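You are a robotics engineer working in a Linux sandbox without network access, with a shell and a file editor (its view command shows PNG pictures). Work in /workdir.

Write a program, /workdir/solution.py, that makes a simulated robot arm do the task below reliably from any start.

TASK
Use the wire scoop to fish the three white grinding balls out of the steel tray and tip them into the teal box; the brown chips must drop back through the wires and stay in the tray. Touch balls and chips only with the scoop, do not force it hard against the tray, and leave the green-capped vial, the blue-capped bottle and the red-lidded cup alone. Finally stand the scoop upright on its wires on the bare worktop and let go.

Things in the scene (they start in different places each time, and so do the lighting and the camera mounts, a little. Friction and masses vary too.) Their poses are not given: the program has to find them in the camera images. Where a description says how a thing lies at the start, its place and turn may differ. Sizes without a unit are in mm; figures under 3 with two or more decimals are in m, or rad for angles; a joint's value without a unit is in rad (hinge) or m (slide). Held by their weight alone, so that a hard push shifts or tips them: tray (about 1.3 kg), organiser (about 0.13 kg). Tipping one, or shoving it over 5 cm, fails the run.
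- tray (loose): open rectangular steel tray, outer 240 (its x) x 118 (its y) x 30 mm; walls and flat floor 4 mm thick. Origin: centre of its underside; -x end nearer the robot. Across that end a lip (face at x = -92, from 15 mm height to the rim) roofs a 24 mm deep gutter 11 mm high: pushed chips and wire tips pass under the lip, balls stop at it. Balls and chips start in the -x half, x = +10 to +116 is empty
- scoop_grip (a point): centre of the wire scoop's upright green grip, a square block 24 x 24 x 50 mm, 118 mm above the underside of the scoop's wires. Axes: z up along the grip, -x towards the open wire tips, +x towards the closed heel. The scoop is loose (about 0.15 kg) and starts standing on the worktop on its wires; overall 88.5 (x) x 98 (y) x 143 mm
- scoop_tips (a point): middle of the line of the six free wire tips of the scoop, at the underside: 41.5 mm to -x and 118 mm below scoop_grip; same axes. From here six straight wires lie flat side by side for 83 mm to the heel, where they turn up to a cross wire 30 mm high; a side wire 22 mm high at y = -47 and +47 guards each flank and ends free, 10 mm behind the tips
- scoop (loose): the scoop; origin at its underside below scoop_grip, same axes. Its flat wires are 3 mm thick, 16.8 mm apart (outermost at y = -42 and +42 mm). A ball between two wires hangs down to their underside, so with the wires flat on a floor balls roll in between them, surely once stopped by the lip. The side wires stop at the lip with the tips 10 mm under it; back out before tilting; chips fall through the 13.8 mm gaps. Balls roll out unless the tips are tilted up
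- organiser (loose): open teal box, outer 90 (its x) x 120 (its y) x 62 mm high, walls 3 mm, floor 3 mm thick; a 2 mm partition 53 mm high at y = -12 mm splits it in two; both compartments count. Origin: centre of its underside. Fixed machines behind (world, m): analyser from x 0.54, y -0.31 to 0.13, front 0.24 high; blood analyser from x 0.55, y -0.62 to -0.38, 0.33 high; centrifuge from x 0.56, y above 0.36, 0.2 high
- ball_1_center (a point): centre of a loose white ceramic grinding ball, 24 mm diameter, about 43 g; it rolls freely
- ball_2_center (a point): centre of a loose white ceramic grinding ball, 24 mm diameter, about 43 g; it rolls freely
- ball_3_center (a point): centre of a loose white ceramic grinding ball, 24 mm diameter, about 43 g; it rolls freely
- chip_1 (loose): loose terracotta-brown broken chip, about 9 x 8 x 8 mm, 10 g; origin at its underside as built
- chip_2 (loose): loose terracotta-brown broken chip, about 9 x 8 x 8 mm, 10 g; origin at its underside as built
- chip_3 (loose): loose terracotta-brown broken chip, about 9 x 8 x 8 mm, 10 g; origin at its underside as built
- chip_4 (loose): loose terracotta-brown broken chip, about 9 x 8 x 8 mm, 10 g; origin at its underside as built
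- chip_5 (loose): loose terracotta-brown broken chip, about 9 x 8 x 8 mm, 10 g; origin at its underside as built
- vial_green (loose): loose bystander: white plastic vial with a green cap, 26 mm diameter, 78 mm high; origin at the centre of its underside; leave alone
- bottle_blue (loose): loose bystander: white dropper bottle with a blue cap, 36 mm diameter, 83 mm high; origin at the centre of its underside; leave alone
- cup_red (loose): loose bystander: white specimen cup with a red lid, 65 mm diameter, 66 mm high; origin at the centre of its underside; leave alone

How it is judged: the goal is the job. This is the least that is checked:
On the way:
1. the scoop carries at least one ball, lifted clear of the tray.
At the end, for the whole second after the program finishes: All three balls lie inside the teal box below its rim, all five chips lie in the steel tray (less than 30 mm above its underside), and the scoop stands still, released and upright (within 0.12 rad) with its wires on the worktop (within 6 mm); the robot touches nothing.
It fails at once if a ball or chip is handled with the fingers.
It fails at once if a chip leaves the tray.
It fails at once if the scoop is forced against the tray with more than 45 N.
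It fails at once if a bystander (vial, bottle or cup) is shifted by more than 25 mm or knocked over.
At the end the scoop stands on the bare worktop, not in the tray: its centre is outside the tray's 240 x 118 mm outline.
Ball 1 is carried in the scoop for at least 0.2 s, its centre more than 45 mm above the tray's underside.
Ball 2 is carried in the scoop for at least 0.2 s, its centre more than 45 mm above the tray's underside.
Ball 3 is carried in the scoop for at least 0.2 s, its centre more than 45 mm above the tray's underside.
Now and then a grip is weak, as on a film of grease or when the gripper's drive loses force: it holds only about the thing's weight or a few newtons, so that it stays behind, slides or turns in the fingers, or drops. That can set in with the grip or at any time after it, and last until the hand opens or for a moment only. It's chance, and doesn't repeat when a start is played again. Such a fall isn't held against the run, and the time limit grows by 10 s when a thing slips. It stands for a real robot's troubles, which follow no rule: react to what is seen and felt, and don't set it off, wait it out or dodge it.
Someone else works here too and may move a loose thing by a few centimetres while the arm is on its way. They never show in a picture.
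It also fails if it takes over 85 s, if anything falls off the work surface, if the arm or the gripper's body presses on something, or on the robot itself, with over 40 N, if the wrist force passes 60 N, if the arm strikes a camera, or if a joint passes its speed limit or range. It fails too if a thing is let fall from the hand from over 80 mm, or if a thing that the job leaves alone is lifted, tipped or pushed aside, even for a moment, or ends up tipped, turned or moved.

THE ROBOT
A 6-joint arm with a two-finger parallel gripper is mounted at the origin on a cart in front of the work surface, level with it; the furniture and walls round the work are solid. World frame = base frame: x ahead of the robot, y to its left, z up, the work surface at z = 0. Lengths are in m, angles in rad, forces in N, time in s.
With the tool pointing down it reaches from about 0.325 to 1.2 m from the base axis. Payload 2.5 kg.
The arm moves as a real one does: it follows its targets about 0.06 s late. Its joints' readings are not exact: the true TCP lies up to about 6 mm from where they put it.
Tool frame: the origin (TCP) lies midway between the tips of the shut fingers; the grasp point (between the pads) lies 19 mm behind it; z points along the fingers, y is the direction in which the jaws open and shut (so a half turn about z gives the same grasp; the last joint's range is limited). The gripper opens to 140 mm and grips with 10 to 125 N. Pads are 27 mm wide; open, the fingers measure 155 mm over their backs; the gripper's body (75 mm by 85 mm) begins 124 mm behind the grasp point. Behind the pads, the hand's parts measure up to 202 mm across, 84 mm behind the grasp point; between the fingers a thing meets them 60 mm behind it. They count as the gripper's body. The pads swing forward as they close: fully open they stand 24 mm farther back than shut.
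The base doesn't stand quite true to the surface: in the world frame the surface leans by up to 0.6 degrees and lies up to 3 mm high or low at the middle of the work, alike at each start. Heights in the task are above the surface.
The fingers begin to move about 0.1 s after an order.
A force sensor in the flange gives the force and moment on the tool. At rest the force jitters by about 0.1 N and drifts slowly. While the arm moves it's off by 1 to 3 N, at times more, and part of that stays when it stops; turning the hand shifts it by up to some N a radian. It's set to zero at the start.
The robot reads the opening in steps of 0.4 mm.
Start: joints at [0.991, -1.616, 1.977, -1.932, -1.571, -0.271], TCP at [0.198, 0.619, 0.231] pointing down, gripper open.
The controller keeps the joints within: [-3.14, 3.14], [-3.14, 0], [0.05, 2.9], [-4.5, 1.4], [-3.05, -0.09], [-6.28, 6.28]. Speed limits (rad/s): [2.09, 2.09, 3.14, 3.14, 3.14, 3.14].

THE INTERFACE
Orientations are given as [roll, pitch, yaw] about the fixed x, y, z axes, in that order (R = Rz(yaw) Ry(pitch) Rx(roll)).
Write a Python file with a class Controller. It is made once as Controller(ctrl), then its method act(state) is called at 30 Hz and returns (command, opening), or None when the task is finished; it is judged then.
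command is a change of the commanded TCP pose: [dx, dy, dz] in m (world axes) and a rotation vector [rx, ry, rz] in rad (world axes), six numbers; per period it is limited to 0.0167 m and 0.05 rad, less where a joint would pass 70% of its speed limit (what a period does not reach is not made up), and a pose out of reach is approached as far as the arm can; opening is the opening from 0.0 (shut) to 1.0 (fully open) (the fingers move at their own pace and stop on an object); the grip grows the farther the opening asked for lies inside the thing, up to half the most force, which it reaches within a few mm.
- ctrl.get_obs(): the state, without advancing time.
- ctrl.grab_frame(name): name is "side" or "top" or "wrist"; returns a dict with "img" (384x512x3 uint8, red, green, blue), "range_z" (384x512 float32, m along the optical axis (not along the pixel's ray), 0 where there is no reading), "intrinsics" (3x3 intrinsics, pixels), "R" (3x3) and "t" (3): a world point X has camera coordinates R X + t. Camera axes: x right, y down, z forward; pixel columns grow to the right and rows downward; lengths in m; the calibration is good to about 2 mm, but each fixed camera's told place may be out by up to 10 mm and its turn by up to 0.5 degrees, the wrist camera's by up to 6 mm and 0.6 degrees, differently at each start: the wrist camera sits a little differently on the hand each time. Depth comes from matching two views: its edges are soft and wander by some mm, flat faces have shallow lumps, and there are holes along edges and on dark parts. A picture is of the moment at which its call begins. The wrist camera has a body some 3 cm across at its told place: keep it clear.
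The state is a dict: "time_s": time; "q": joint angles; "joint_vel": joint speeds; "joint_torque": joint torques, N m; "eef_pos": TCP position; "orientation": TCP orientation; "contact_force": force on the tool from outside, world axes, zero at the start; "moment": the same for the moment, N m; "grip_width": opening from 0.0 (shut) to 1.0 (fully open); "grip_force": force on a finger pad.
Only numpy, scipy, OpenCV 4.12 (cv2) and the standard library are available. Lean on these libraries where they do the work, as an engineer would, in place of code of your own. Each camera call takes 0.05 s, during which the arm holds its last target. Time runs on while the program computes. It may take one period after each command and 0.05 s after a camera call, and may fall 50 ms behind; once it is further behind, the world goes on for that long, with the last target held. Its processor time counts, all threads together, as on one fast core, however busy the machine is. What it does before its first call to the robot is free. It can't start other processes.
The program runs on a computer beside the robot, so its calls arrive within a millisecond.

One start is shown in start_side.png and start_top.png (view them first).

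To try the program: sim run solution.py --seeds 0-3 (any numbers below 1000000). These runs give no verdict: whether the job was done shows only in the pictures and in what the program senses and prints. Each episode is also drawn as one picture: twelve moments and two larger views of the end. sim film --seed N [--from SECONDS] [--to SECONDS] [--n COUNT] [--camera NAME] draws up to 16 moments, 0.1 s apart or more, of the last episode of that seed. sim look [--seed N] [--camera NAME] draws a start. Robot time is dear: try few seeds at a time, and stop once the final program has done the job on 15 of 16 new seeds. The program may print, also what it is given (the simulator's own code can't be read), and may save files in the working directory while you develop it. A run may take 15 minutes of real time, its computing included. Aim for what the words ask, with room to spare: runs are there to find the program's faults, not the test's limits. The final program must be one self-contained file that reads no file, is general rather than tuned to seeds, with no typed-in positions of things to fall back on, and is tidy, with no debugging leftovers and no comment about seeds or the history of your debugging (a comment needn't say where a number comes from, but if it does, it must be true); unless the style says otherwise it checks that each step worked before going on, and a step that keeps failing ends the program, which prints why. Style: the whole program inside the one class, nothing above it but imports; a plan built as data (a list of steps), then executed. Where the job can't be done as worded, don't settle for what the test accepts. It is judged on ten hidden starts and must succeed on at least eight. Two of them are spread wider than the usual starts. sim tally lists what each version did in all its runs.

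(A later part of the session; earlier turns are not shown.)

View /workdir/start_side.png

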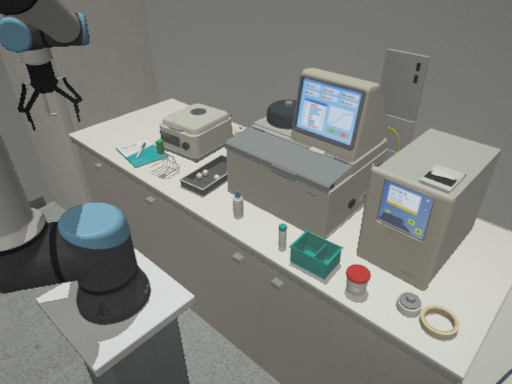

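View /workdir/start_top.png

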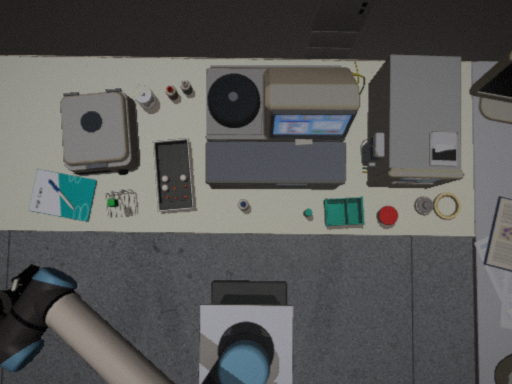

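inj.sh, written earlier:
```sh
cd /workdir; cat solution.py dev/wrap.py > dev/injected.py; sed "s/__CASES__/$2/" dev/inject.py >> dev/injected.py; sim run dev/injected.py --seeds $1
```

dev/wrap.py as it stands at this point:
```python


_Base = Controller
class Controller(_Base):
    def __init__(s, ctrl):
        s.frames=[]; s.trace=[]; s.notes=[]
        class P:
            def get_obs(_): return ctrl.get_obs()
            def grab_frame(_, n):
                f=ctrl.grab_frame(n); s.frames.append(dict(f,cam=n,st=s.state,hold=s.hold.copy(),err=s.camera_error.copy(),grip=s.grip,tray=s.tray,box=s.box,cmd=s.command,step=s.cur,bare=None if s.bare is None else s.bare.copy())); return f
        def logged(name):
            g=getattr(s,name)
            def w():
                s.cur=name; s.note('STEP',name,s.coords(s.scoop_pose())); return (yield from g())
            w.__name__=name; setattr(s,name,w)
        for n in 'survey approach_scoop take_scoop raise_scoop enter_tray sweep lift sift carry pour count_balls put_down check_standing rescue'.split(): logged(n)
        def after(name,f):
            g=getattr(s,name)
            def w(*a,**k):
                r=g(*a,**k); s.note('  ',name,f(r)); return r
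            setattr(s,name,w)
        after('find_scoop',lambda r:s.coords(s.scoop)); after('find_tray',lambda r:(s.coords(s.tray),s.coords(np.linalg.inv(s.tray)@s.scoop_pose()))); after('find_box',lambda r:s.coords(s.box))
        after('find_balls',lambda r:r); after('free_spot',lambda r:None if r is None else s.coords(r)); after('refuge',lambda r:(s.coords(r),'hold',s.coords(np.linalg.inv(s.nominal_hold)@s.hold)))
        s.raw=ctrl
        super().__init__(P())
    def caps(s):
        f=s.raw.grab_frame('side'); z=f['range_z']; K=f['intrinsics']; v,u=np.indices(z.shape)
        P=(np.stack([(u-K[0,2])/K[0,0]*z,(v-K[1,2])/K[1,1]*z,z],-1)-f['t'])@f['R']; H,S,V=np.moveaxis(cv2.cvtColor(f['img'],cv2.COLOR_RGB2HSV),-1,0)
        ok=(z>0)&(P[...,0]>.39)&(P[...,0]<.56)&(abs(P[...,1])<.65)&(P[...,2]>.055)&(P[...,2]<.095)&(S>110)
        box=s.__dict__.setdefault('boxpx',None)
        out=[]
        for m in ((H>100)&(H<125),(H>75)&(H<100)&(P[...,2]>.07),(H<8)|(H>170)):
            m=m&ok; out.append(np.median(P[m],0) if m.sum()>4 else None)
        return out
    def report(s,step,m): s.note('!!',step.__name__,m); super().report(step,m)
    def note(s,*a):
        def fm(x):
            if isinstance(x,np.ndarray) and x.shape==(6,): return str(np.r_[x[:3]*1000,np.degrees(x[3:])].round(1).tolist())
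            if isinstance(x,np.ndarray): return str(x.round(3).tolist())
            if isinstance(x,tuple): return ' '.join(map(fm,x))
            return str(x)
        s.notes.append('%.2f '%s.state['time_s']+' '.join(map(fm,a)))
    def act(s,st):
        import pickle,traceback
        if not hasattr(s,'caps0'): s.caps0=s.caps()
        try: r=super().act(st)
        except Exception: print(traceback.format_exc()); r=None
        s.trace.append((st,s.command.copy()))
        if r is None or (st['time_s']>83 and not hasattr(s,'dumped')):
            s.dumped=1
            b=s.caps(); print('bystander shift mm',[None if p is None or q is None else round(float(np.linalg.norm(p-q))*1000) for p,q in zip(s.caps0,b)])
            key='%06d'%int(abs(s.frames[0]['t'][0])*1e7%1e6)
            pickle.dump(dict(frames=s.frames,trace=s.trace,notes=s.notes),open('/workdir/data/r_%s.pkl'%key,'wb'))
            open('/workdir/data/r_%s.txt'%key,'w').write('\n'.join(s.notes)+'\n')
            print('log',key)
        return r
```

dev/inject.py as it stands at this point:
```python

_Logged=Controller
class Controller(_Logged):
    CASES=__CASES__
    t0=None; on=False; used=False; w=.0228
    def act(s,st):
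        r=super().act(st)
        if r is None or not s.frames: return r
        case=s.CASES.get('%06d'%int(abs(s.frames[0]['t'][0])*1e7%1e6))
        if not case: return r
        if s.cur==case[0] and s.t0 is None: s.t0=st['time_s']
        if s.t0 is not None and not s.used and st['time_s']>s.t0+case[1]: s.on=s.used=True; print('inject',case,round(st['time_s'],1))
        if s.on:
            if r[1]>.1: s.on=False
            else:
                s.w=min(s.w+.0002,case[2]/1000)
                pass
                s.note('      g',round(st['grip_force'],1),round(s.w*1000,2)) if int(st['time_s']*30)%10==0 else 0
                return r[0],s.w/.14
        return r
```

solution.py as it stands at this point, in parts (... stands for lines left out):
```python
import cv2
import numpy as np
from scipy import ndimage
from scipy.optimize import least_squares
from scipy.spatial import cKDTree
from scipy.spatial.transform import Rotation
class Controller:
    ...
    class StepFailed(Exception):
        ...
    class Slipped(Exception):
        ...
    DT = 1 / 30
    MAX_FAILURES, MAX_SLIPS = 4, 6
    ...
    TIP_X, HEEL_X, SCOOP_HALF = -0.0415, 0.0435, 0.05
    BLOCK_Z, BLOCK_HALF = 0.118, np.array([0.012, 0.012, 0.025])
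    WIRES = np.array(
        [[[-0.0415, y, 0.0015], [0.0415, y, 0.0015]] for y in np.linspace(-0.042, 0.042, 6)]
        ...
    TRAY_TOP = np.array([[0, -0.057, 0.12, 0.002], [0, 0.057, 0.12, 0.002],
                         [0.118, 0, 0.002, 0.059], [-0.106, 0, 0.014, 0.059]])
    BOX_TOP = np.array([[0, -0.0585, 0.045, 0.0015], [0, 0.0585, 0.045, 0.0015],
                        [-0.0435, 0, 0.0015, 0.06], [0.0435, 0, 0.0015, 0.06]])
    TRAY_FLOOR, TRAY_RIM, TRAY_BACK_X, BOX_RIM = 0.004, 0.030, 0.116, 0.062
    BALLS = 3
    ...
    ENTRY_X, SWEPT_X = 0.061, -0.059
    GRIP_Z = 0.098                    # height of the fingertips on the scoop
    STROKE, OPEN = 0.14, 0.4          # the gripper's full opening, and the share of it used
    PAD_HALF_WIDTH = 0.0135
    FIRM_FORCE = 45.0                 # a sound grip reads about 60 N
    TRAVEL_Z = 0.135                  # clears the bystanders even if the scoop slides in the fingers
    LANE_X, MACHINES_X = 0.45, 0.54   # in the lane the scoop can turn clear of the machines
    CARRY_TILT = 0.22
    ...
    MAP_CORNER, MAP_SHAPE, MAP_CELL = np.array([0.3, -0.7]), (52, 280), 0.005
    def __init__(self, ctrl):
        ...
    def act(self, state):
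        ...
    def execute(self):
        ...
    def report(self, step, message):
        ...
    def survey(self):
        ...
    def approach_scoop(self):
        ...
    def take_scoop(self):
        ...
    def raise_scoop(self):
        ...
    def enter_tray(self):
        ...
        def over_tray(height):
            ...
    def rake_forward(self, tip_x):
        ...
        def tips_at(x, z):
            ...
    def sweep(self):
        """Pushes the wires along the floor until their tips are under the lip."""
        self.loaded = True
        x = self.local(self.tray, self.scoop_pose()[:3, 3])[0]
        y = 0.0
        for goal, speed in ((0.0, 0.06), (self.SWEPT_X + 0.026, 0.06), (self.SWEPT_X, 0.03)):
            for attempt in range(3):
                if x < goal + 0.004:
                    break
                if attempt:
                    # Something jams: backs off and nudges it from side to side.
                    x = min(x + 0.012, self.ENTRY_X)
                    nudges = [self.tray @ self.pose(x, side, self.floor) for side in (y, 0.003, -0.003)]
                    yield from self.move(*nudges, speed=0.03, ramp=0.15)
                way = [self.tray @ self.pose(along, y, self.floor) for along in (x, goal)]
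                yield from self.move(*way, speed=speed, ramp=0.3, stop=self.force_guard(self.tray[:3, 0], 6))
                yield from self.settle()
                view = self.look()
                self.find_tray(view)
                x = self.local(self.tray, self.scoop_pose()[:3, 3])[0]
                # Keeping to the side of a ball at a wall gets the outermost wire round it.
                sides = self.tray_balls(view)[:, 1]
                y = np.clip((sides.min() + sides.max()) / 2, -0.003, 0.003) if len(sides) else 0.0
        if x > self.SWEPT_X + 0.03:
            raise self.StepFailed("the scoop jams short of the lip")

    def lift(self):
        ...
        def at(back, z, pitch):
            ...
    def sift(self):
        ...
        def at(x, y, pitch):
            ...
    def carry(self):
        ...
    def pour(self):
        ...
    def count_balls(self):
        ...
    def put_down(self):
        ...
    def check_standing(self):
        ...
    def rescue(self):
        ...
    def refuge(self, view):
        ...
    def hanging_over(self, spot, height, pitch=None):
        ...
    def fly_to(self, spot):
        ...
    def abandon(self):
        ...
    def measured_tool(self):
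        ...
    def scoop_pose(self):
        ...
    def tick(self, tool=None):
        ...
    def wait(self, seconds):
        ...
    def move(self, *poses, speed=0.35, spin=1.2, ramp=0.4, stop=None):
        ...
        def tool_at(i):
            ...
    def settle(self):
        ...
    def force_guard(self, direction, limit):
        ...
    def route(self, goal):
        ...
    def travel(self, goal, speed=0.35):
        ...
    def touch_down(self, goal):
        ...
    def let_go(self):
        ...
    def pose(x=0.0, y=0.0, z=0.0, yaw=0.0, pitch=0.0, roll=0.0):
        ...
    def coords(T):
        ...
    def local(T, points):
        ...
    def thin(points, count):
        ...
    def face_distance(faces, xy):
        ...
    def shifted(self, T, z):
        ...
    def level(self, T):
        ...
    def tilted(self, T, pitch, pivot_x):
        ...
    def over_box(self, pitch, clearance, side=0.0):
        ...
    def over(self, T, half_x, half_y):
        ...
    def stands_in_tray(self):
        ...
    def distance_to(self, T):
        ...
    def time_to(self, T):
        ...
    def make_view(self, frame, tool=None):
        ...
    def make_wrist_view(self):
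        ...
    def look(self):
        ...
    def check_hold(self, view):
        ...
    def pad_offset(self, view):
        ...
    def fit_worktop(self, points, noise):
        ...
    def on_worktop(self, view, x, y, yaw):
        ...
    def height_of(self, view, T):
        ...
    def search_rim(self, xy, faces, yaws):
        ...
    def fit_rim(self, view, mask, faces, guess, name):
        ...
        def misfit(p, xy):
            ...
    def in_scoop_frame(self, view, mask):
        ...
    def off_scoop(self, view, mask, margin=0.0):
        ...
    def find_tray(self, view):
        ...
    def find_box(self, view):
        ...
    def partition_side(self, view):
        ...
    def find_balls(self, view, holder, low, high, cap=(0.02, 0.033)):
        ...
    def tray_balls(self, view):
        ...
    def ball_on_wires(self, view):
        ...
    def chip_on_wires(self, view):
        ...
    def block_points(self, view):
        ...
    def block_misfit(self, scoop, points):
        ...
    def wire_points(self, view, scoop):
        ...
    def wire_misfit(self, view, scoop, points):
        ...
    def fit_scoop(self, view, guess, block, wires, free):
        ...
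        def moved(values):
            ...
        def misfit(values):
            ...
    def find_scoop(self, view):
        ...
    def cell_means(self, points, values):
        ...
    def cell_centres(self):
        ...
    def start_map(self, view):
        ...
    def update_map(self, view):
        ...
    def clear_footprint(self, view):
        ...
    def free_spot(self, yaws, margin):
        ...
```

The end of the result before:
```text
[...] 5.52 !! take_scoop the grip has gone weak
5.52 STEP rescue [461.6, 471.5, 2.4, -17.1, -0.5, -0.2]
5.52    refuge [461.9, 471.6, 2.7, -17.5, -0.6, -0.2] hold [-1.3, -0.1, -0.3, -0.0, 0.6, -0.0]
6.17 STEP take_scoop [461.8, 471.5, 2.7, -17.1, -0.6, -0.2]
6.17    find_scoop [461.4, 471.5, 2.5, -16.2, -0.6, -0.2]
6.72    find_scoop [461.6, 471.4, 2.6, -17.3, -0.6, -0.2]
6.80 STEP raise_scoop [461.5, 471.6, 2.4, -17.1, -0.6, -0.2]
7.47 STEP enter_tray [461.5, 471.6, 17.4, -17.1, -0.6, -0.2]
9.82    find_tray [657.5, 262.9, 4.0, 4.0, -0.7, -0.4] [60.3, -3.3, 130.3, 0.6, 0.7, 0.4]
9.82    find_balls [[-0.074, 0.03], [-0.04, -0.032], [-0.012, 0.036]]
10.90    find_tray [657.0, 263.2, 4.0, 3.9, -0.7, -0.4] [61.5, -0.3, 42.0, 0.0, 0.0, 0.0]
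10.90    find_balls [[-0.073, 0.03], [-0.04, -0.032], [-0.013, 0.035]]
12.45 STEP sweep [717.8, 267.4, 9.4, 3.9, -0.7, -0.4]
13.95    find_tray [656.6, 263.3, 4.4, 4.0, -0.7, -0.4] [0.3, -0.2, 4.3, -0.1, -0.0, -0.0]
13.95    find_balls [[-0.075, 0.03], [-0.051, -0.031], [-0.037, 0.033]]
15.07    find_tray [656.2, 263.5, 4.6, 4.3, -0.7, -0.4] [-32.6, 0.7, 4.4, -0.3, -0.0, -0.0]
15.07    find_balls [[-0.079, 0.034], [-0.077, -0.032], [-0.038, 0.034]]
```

```bash
cd /workdir; for k in 197400 204757; do echo $k; grep -v '  g ' data/r_$k.txt | awk '$1>21.5' | grep -v find_tray; done; grep -A9 'STEP put_down' data/r_191517.txt; cd dev; cat > mont.py <<'E'
import cv2,sys,numpy as np
ims=[]
for p in sys.argv[1:]:
    im=cv2.imread(p); e=im[675:,:]; s=cv2.resize(im[30:200,60:300],(635,450)); o=np.hstack([s,e]); cv2.putText(o,p.split('/')[-1],(5,40),0,.8,(0,255,255),2); ims.append(o)
cv2.imwrite('/workdir/pics/m.png',np.vstack(ims))
E
python3 mont.py ../pics/film_31_{0,1,4,6}.png
```

View /workdir/pics/m.png

```text
197400
21.62 !! carry the grip has gone weak
21.62 STEP rescue [450.0, -51.8, 134.1, -84.6, 12.6, 0.0]
21.62    free_spot [467.5, -77.5, 0.0, -90.0, 0.0, 0.0]
21.62    refuge [467.5, -77.5, 2.6, -90.0, -0.6, 0.4] hold [-0.6, 0.1, -0.0, 0.0, 0.3, 0.0]
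22.78    free_spot [467.5, -87.5, 0.0, -90.0, 0.0, 0.0]
22.78    refuge [467.5, -87.5, 2.5, -90.0, -0.6, 0.3] hold [-0.9, 0.1, -0.1, 0.0, 0.5, 0.0]
25.12 STEP take_scoop [467.4, -89.1, 3.5, -90.0, -1.4, 0.3]
25.12    find_scoop [465.7, -88.0, 2.6, -90.2, -0.5, 0.3]
25.67    find_scoop [468.9, -88.1, 2.7, -90.3, -0.5, 0.3]
25.75 STEP raise_scoop [467.4, -88.0, 2.5, -90.0, -0.5, 0.3]
26.98 STEP carry [467.4, -89.0, 27.0, -90.0, 12.6, 0.0]
29.43 STEP pour [406.3, -340.1, 133.1, -176.6, 12.6, 0.0]
29.43    find_box [467.5, -349.5, 4.9, 6.4, -0.2, -0.4]
30.35    find_box [467.6, -349.9, 4.8, 6.2, -0.2, -0.4]
33.50    find_balls []
33.50 STEP count_balls [414.5, -358.7, 77.7, -173.8, -7.2, 0.5]
34.65    find_box [472.8, -348.0, 4.7, 6.1, -0.3, -0.4]
34.65    find_balls [[0.029, -0.036], [0.03, 0.04], [0.021, 0.017]]
34.65 STEP put_down [413.7, -354.7, 139.5, -173.8, 0.2, 0.4]
34.65    free_spot [467.5, 82.5, 0.0, 0.0, 0.0, 0.0]
37.97    free_spot [467.5, 82.5, 0.0, 0.0, 0.0, 0.0]
41.02 STEP check_standing [468.6, 82.5, 4.1, 0.0, -1.5, -0.5]
41.98    find_scoop [465.0, 81.6, 1.6, -0.1, -0.7, -0.5]
204757
22.60 STEP sift [548.0, 268.5, 24.1, 1.3, 11.9, -0.3]
23.70    find_balls []
23.70 STEP carry [587.0, 267.3, 40.7, 1.3, 11.9, -0.3]
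27.95 STEP pour [401.4, -274.8, 133.1, -183.4, 12.6, 0.0]
27.95    find_box [468.8, -281.5, -2.0, -0.1, -0.3, -0.4]
28.90    find_box [469.0, -281.5, -2.0, -0.2, -0.3, -0.4]
30.18 !! pour the grip has gone weak
30.18 STEP rescue [415.1, -284.4, 68.6, -180.2, 1.9, 0.4]
30.18    free_spot [462.5, -417.5, 0.0, 0.0, 0.0, 0.0]
30.18    refuge [627.4, 268.1, -0.3, 1.4, -0.7, -0.3] hold [-0.0, -0.1, -0.0, 0.0, -0.1, -0.0]
34.22    free_spot [477.5, 392.5, 0.0, 0.0, 0.0, 0.0]
34.22    refuge [629.8, 267.1, -1.3, 1.2, -0.7, -0.3] hold [-0.4, -0.1, -0.1, -0.0, 0.1, -0.0]
36.18 STEP take_scoop [630.3, 267.2, -0.2, 1.2, -0.8, -0.3]
36.18    find_scoop [629.4, 265.8, -0.9, 0.2, -0.7, -0.3]
36.73    find_scoop [629.5, 268.0, -0.9, 0.8, -0.7, -0.3]
36.82 STEP sweep [629.3, 267.1, -1.1, 1.2, -0.6, -0.3]
38.28    find_balls [[0.002, 0.033], [0.026, -0.044]]
39.43    find_balls [[-0.004, 0.03]]
41.05    find_balls [[-0.03, 0.036]]
41.05 STEP lift [509.1, 267.8, -1.0, 1.4, -0.7, -0.3]
43.33 STEP sift [547.8, 268.9, 24.2, 1.2, 11.9, -0.3]
44.47    find_balls []
44.47 STEP carry [587.4, 267.1, 40.7, 1.2, 11.9, -0.3]
48.62 STEP pour [415.0, -280.3, 130.8, -180.1, 12.9, 0.4]
48.62    find_box [468.8, -281.3, -2.0, -0.4, -0.3, -0.4]
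49.53    find_box [468.9, -281.6, -1.9, -0.2, -0.3, -0.4]
52.68    find_balls []
52.68 STEP count_balls [415.1, -284.5, 70.9, -180.2, -7.1, 0.4]
53.83    find_box [472.4, -281.1, -2.4, -0.9, -0.3, -0.3]
53.83    find_balls [[0.029, 0.036], [0.029, 0.001], [0.029, -0.035]]
53.83 STEP put_down [414.7, -280.5, 132.8, -180.2, 0.3, 0.4]
53.83    free_spot [467.5, -422.5, 0.0, 0.0, 0.0, 0.0]
57.25    free_spot [467.5, -422.5, 0.0, 0.0, 0.0, 0.0]
60.30 STEP check_standing [468.5, -422.4, 0.6, 0.0, -0.9, -0.7]
61.27    find_scoop [466.3, -423.0, -1.4, 0.0, -0.7, -0.8]
33.67 STEP put_down [421.0, 452.2, 135.9, -182.2, 0.2, -0.6]
33.67    free_spot [467.5, 112.5, 0.0, 0.0, 0.0, 0.0]
37.08    free_spot [467.5, 112.5, 0.0, 0.0, 0.0, 0.0]
40.23 STEP check_standing [468.5, 112.5, 6.3, 0.0, -2.0, -0.8]
41.20    find_scoop [466.5, 110.6, 2.6, -0.3, -0.6, -0.8]
```

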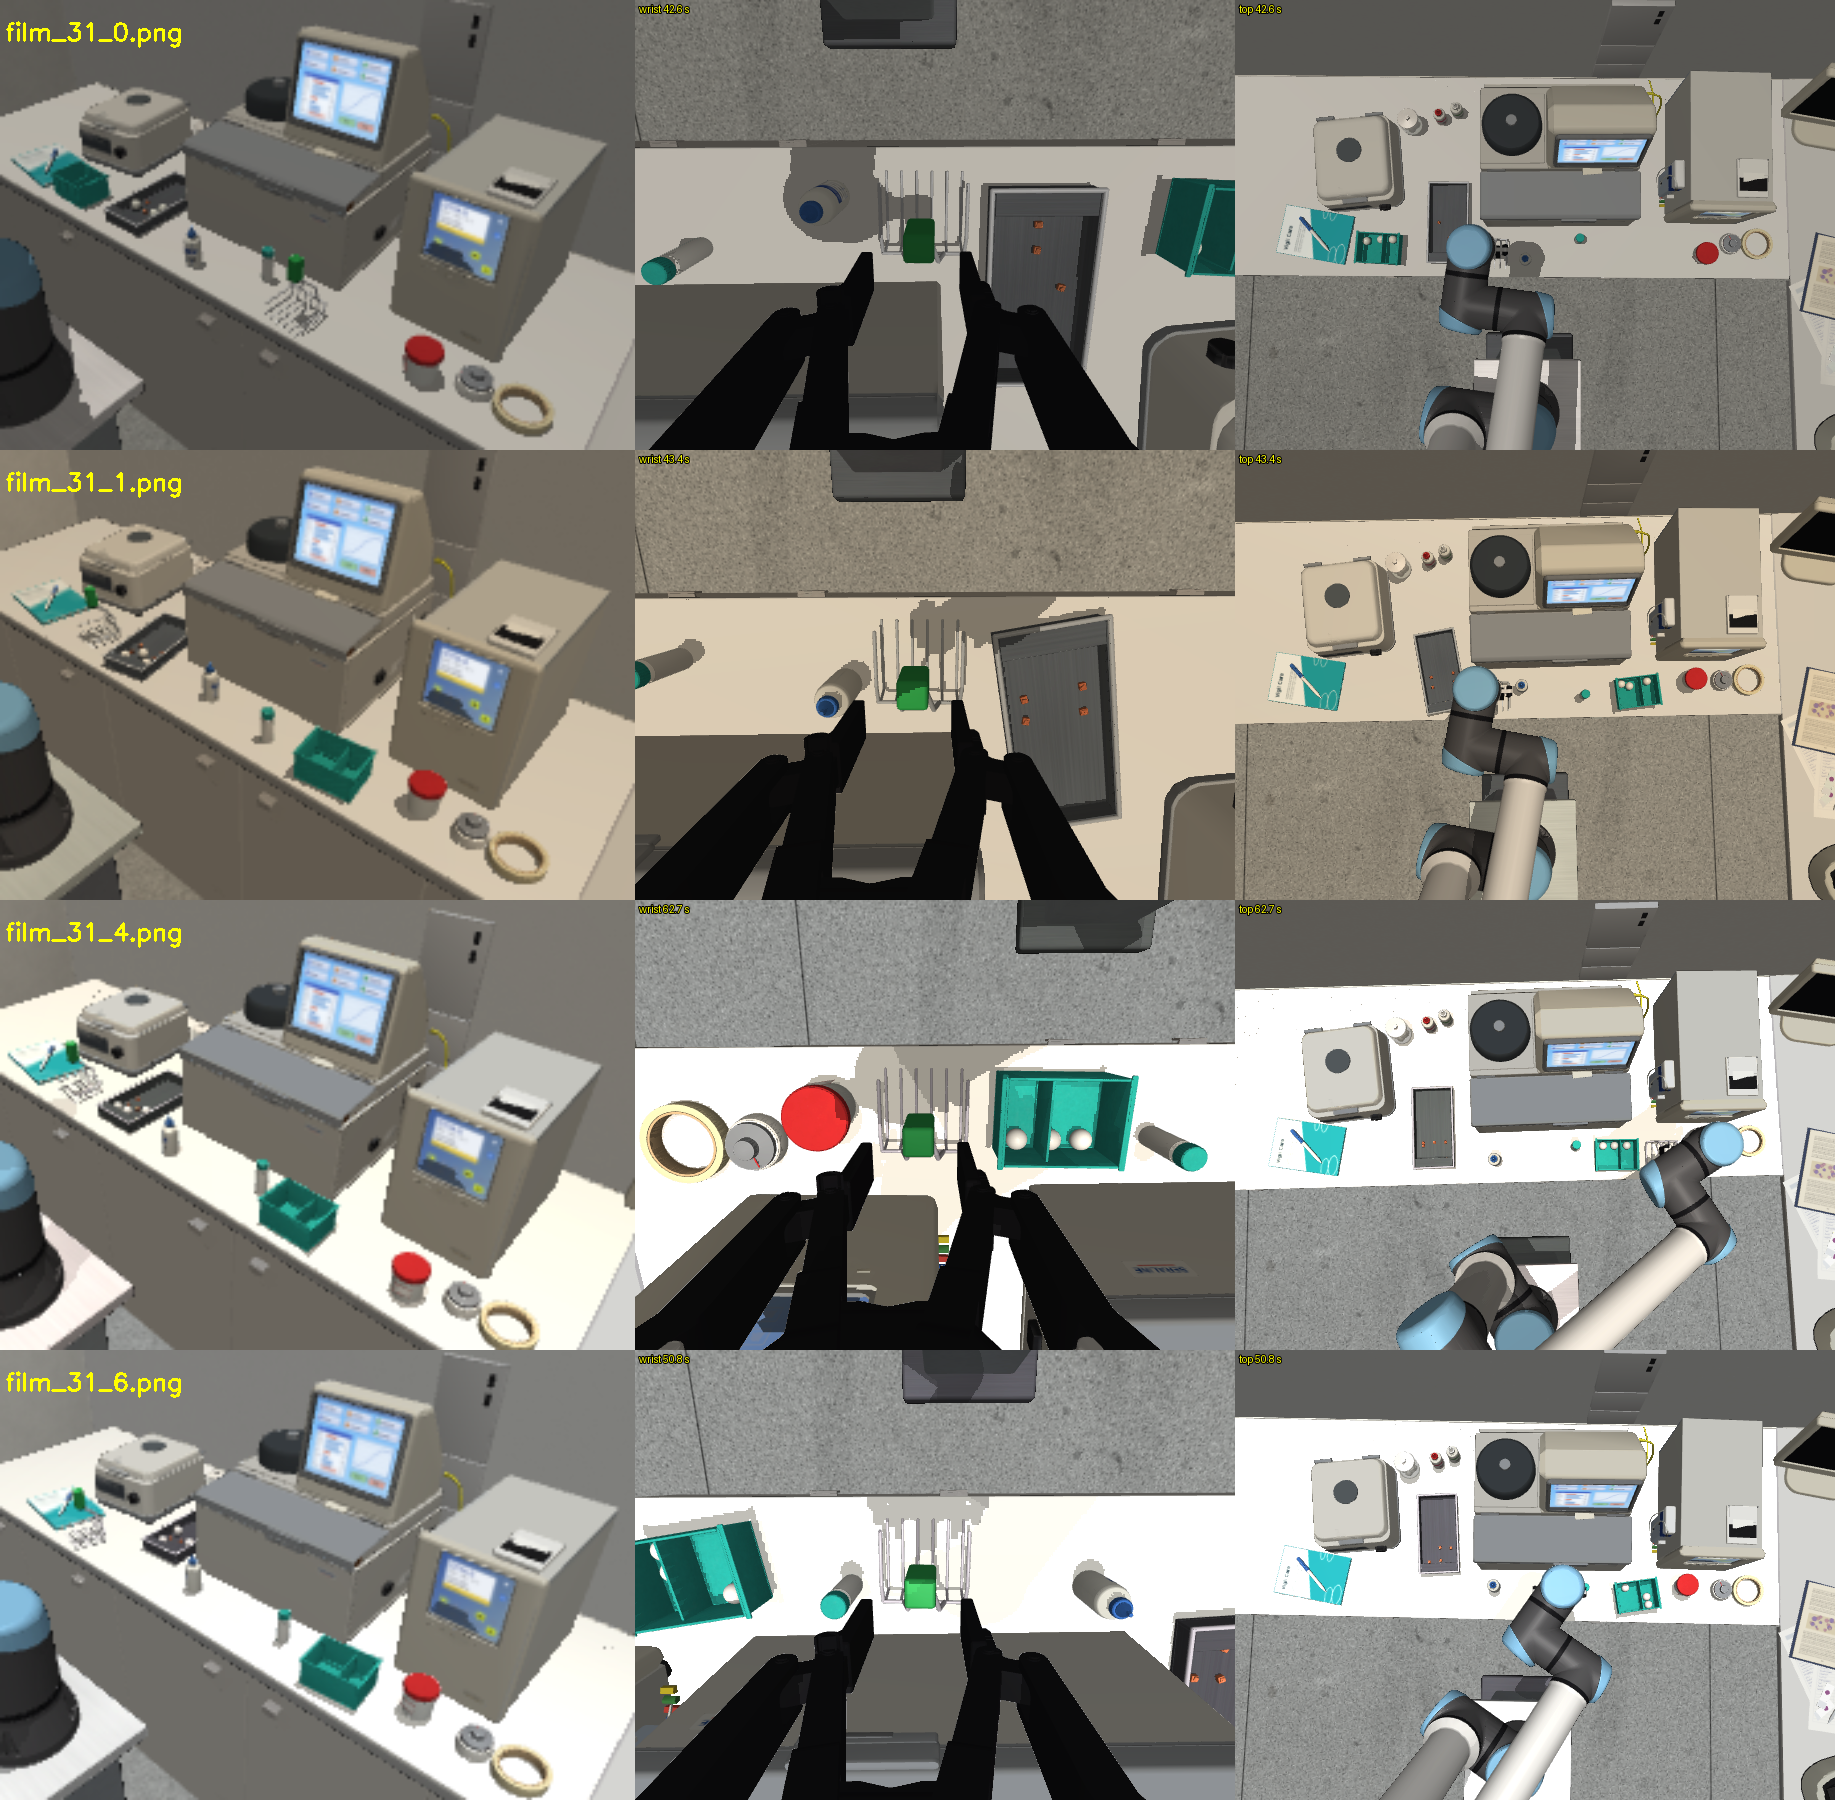

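```bash
cd /workdir; python3 - <<'E'
s=open('solution.py').read()
a='''                sides = self.tray_balls(view)[:, 1]
'''
assert a in s
s=s.replace(a,'''                balls = self.tray_balls(view)
                sides = balls[balls[:, 0] < x + self.TIP_X + 0.015, 1]
''')
open('solution.py','w').write(s)
w=open('dev/wrap.py').read()
w=w.replace("round(float(np.linalg.norm(p-q))*1000)","round(float(np.linalg.norm(p-q)),1)").replace("shift mm","shift px").replace("np.median(P[m],0)","np.array([u[m].mean(),v[m].mean()])")
w=w.replace("(P[...,2]>.055)&(P[...,2]<.095)","(P[...,2]>.03)&(P[...,2]<.11)").replace("(H>75)&(H<100)&(P[...,2]>.07)","(H>75)&(H<100)&(np.hypot(u-s.vial[0],v-s.vial[1])<5)")
w=w.replace("        box=s.__dict__.setdefault('boxpx',None)\n","""        if not hasattr(s,'vial'):
            from scipy import ndimage as ni
            L,n=ni.label(ok&(H>75)&(H<100)&(P[...,1]<0)); c=[(np.median(P[L==i][:,2]),u[L==i].mean(),v[L==i].mean()) for i in range(1,n+1) if 8<(L==i).sum()<120]
            s.vial=max(c)[1:] if c else (0,0)
""")
open('dev/wrap.py','w').write(w)
i=open('dev/inject.py').read()
i=i.replace("s.w=min(s.w+.0002,case[2]/1000)","s.w=min(s.w+.0002,case[2]/1000)\n                if s.w>.0255: s.on=False")
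i=i.replace("    def act(s,st):","""    def tray_balls(s,v):
        b=super().tray_balls(v)
        if s.cur=='enter_tray' and s.CASES.get('%06d'%int(abs(s.frames[0]['t'][0])*1e7%1e6),[0])[0]=='rake': b=np.vstack([b,[[.055,0]]])
        return b
    def act(s,st):""")
open('dev/inject.py','w').write(i)
E
bash dev/inj.sh 2,4,7,8 "{'130589':('enter_tray',1.3,26),'204757':('enter_tray',0.8,26),'489108':('rake',0,0),'293610':('enter_tray',1.5,26)}"; for k in 130589 204757 293610; do echo $k; grep -v '  g ' data/r_$k.txt | grep -A16 -m1 '!!'; done; cd dev;  python3 mont.py $(ls -t ../pics/film_* | head -4|sort)
```

View /workdir/pics/m.png

```text
seed 2: ran (18.33 s)
  peaks (forces smoothed over 0.04 s; joint_speed as a share of its limit): {'wrist_N': 4.68, 'joint_speed': 0.55}; upsets: ['scoop was moved 19 mm at 4.3 s']
  printed:
    inject ('enter_tray', 1.3, 26) 9.1
    9.4 s, enter_tray: the grip has gone weak
    9.9 s, rescue: the scoop has left the fingers
    11.1 s, approach_scoop: the scoop's grip is not in view
    14.7 s, survey: the scoop's grip is not in view
    15.4 s, survey: the scoop's grip is not in view
    16.2 s, survey: the scoop's grip is not in view
    16.9 s, survey: the scoop's grip is not in view
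    16.9 s, survey: giving up: this step keeps failing
    bystander shift px [None, 0.2, 0.1]
    log 130589
seed 4: ran (15.92 s)
  peaks (forces smoothed over 0.04 s; joint_speed as a share of its limit): {'wrist_N': 4.68, 'joint_speed': 0.46}
  printed:
    inject ('enter_tray', 0.8, 26) 7.1
    7.5 s, enter_tray: the grip has gone weak
    8.0 s, rescue: the scoop has left the fingers
    9.2 s, approach_scoop: the scoop's grip is not in view
    12.3 s, survey: the scoop's grip is not in view
    13.0 s, survey: the scoop's grip is not in view
    13.8 s, survey: the scoop's grip is not in view
    14.5 s, survey: the scoop's grip is not in view
    14.5 s, survey: giving up: this step keeps failing
    bystander shift px [0.2, 0.4, 0.0]
    log 204757
seed 7: ran (41.12 s)
  peaks (forces smoothed over 0.04 s; joint_speed as a share of its limit): {'wrist_N': 5.4, 'joint_speed': 0.44}
  printed:
    39.7 s: done
    bystander shift px [0.2, 0.4, 0.1]
    log 489108
seed 8: ran (40.72 s)
  peaks (forces smoothed over 0.04 s; joint_speed as a share of its limit): {'wrist_N': 5.1, 'joint_speed': 0.55}; upsets: ['scoop was moved 16 mm at 3.6 s']
  printed:
    6.2 s, take_scoop: the grip has gone weak
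    inject ('enter_tray', 1.5, 26) 9.7
    10.1 s, enter_tray: the grip has gone weak
    10.5 s, rescue: the scoop has left the fingers
    39.3 s: done
    bystander shift px [0.2, 0.3, 0.1]
    log 293610
seed 2 drawn, picture: /workdir/pics/film_35_2.png
seed 4 drawn, picture: /workdir/pics/film_35_4.png
seed 7 drawn, picture: /workdir/pics/film_35_7.png
seed 8 drawn, picture: /workdir/pics/film_35_8.png
4 run
130589
9.42 !! enter_tray the grip has gone weak
9.42 STEP rescue [450.0, -97.2, 135.0, -5.7, 0.0, 0.0]
9.42    free_spot [462.5, -97.5, 0.0, 0.0, 0.0, 0.0]
9.42    refuge [462.5, -97.5, 1.6, -0.0, -0.6, -0.2] hold [-2.8, 0.1, -20.5, 0.0, 1.3, 0.0]
9.90 !! rescue the scoop has left the fingers
9.90 STEP rescue [462.0, -97.5, 137.5, -0.2, 0.7, -0.2]
10.50 STEP approach_scoop [464.6, -97.5, 158.0, -0.2, -0.6, -0.2]
11.13 !! approach_scoop the scoop's grip is not in view
11.28 STEP survey [464.6, -97.5, 135.0, -0.2, 0.0, 0.0]
14.68 !! survey the scoop's grip is not in view
14.83 STEP survey [197.6, 619.3, 133.2, -107.7, -0.0, 0.0]
15.43 !! survey the scoop's grip is not in view
15.58 STEP survey [197.6, 619.3, 133.2, -107.7, -0.0, 0.0]
16.18 !! survey the scoop's grip is not in view
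16.33 STEP survey [197.6, 619.3, 133.2, -107.7, -0.0, 0.0]
16.93 !! survey the scoop's grip is not in view
16.93 !! survey giving up: this step keeps failing
204757
7.50 !! enter_tray the grip has gone weak
7.50 STEP rescue [451.0, 305.3, 135.0, -0.5, 0.0, 0.0]
7.50    free_spot [462.5, 392.5, 0.0, 0.0, 0.0, 0.0]
7.50    find_tray [569.5, 265.5, -4.7, 0.5, -0.7, -0.3] [-123.1, 40.3, 121.1, -1.0, 4.6, 0.3]
7.50    refuge [462.5, 392.5, -6.6, 0.0, -0.7, -0.3] hold [-6.4, -0.0, -20.4, -0.0, 3.9, -0.0]
7.98 !! rescue the scoop has left the fingers
7.98 STEP rescue [450.7, 358.9, 132.8, -0.2, 3.3, -0.3]
8.58 STEP approach_scoop [456.9, 359.0, 153.2, -0.2, -0.7, -0.3]
9.22 !! approach_scoop the scoop's grip is not in view
9.37 STEP survey [456.9, 359.0, 135.0, -0.2, 0.0, 0.0]
12.27 !! survey the scoop's grip is not in view
12.42 STEP survey [197.6, 619.3, 133.2, -107.7, -0.0, 0.0]
13.02 !! survey the scoop's grip is not in view
13.17 STEP survey [197.6, 619.3, 133.2, -107.7, -0.0, 0.0]
13.77 !! survey the scoop's grip is not in view
13.92 STEP survey [197.6, 619.3, 133.2, -107.7, -0.0, 0.0]
14.52 !! survey the scoop's grip is not in view
293610
6.23 !! take_scoop the grip has gone weak
6.23 STEP rescue [495.5, 410.4, -0.4, -16.5, -0.5, 0.3]
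6.23    refuge [495.7, 410.3, -0.2, -17.4, -0.5, 0.3] hold [-0.5, -0.1, 0.1, -0.0, 0.2, -0.0]
6.88 STEP take_scoop [495.7, 410.4, -0.3, -16.5, -0.6, 0.3]
6.88    find_scoop [495.8, 411.1, -0.2, -14.4, -0.6, 0.3]
7.43    find_scoop [495.9, 410.5, -0.2, -17.2, -0.5, 0.3]
7.52 STEP raise_scoop [495.6, 410.3, -0.4, -16.5, -0.5, 0.3]
8.18 STEP enter_tray [495.6, 410.3, 14.6, -16.5, -0.5, 0.3]
10.07 !! enter_tray the grip has gone weak
10.07 STEP rescue [682.5, 271.4, 135.0, 9.2, 0.0, 0.0]
10.07    free_spot [477.5, 377.5, 0.0, 0.0, 0.0, 0.0]
10.07    find_tray [645.2, 269.5, 0.8, 8.7, -0.6, 0.0] [40.8, -3.7, 111.5, 0.5, 1.1, -0.0]
10.07    refuge [705.5, 278.7, 5.4, 8.7, -0.6, 0.0] hold [2.4, -0.1, -22.4, -0.0, 0.6, -0.0]
10.48 !! rescue the scoop has left the fingers
10.48 STEP rescue [700.7, 277.1, 138.4, 8.8, 0.1, 0.0]
11.08 STEP approach_scoop [698.1, 276.8, 160.8, 8.8, -0.5, 0.0]
11.72    find_scoop [709.1, 279.2, 5.4, 17.8, -0.6, -0.1]
```

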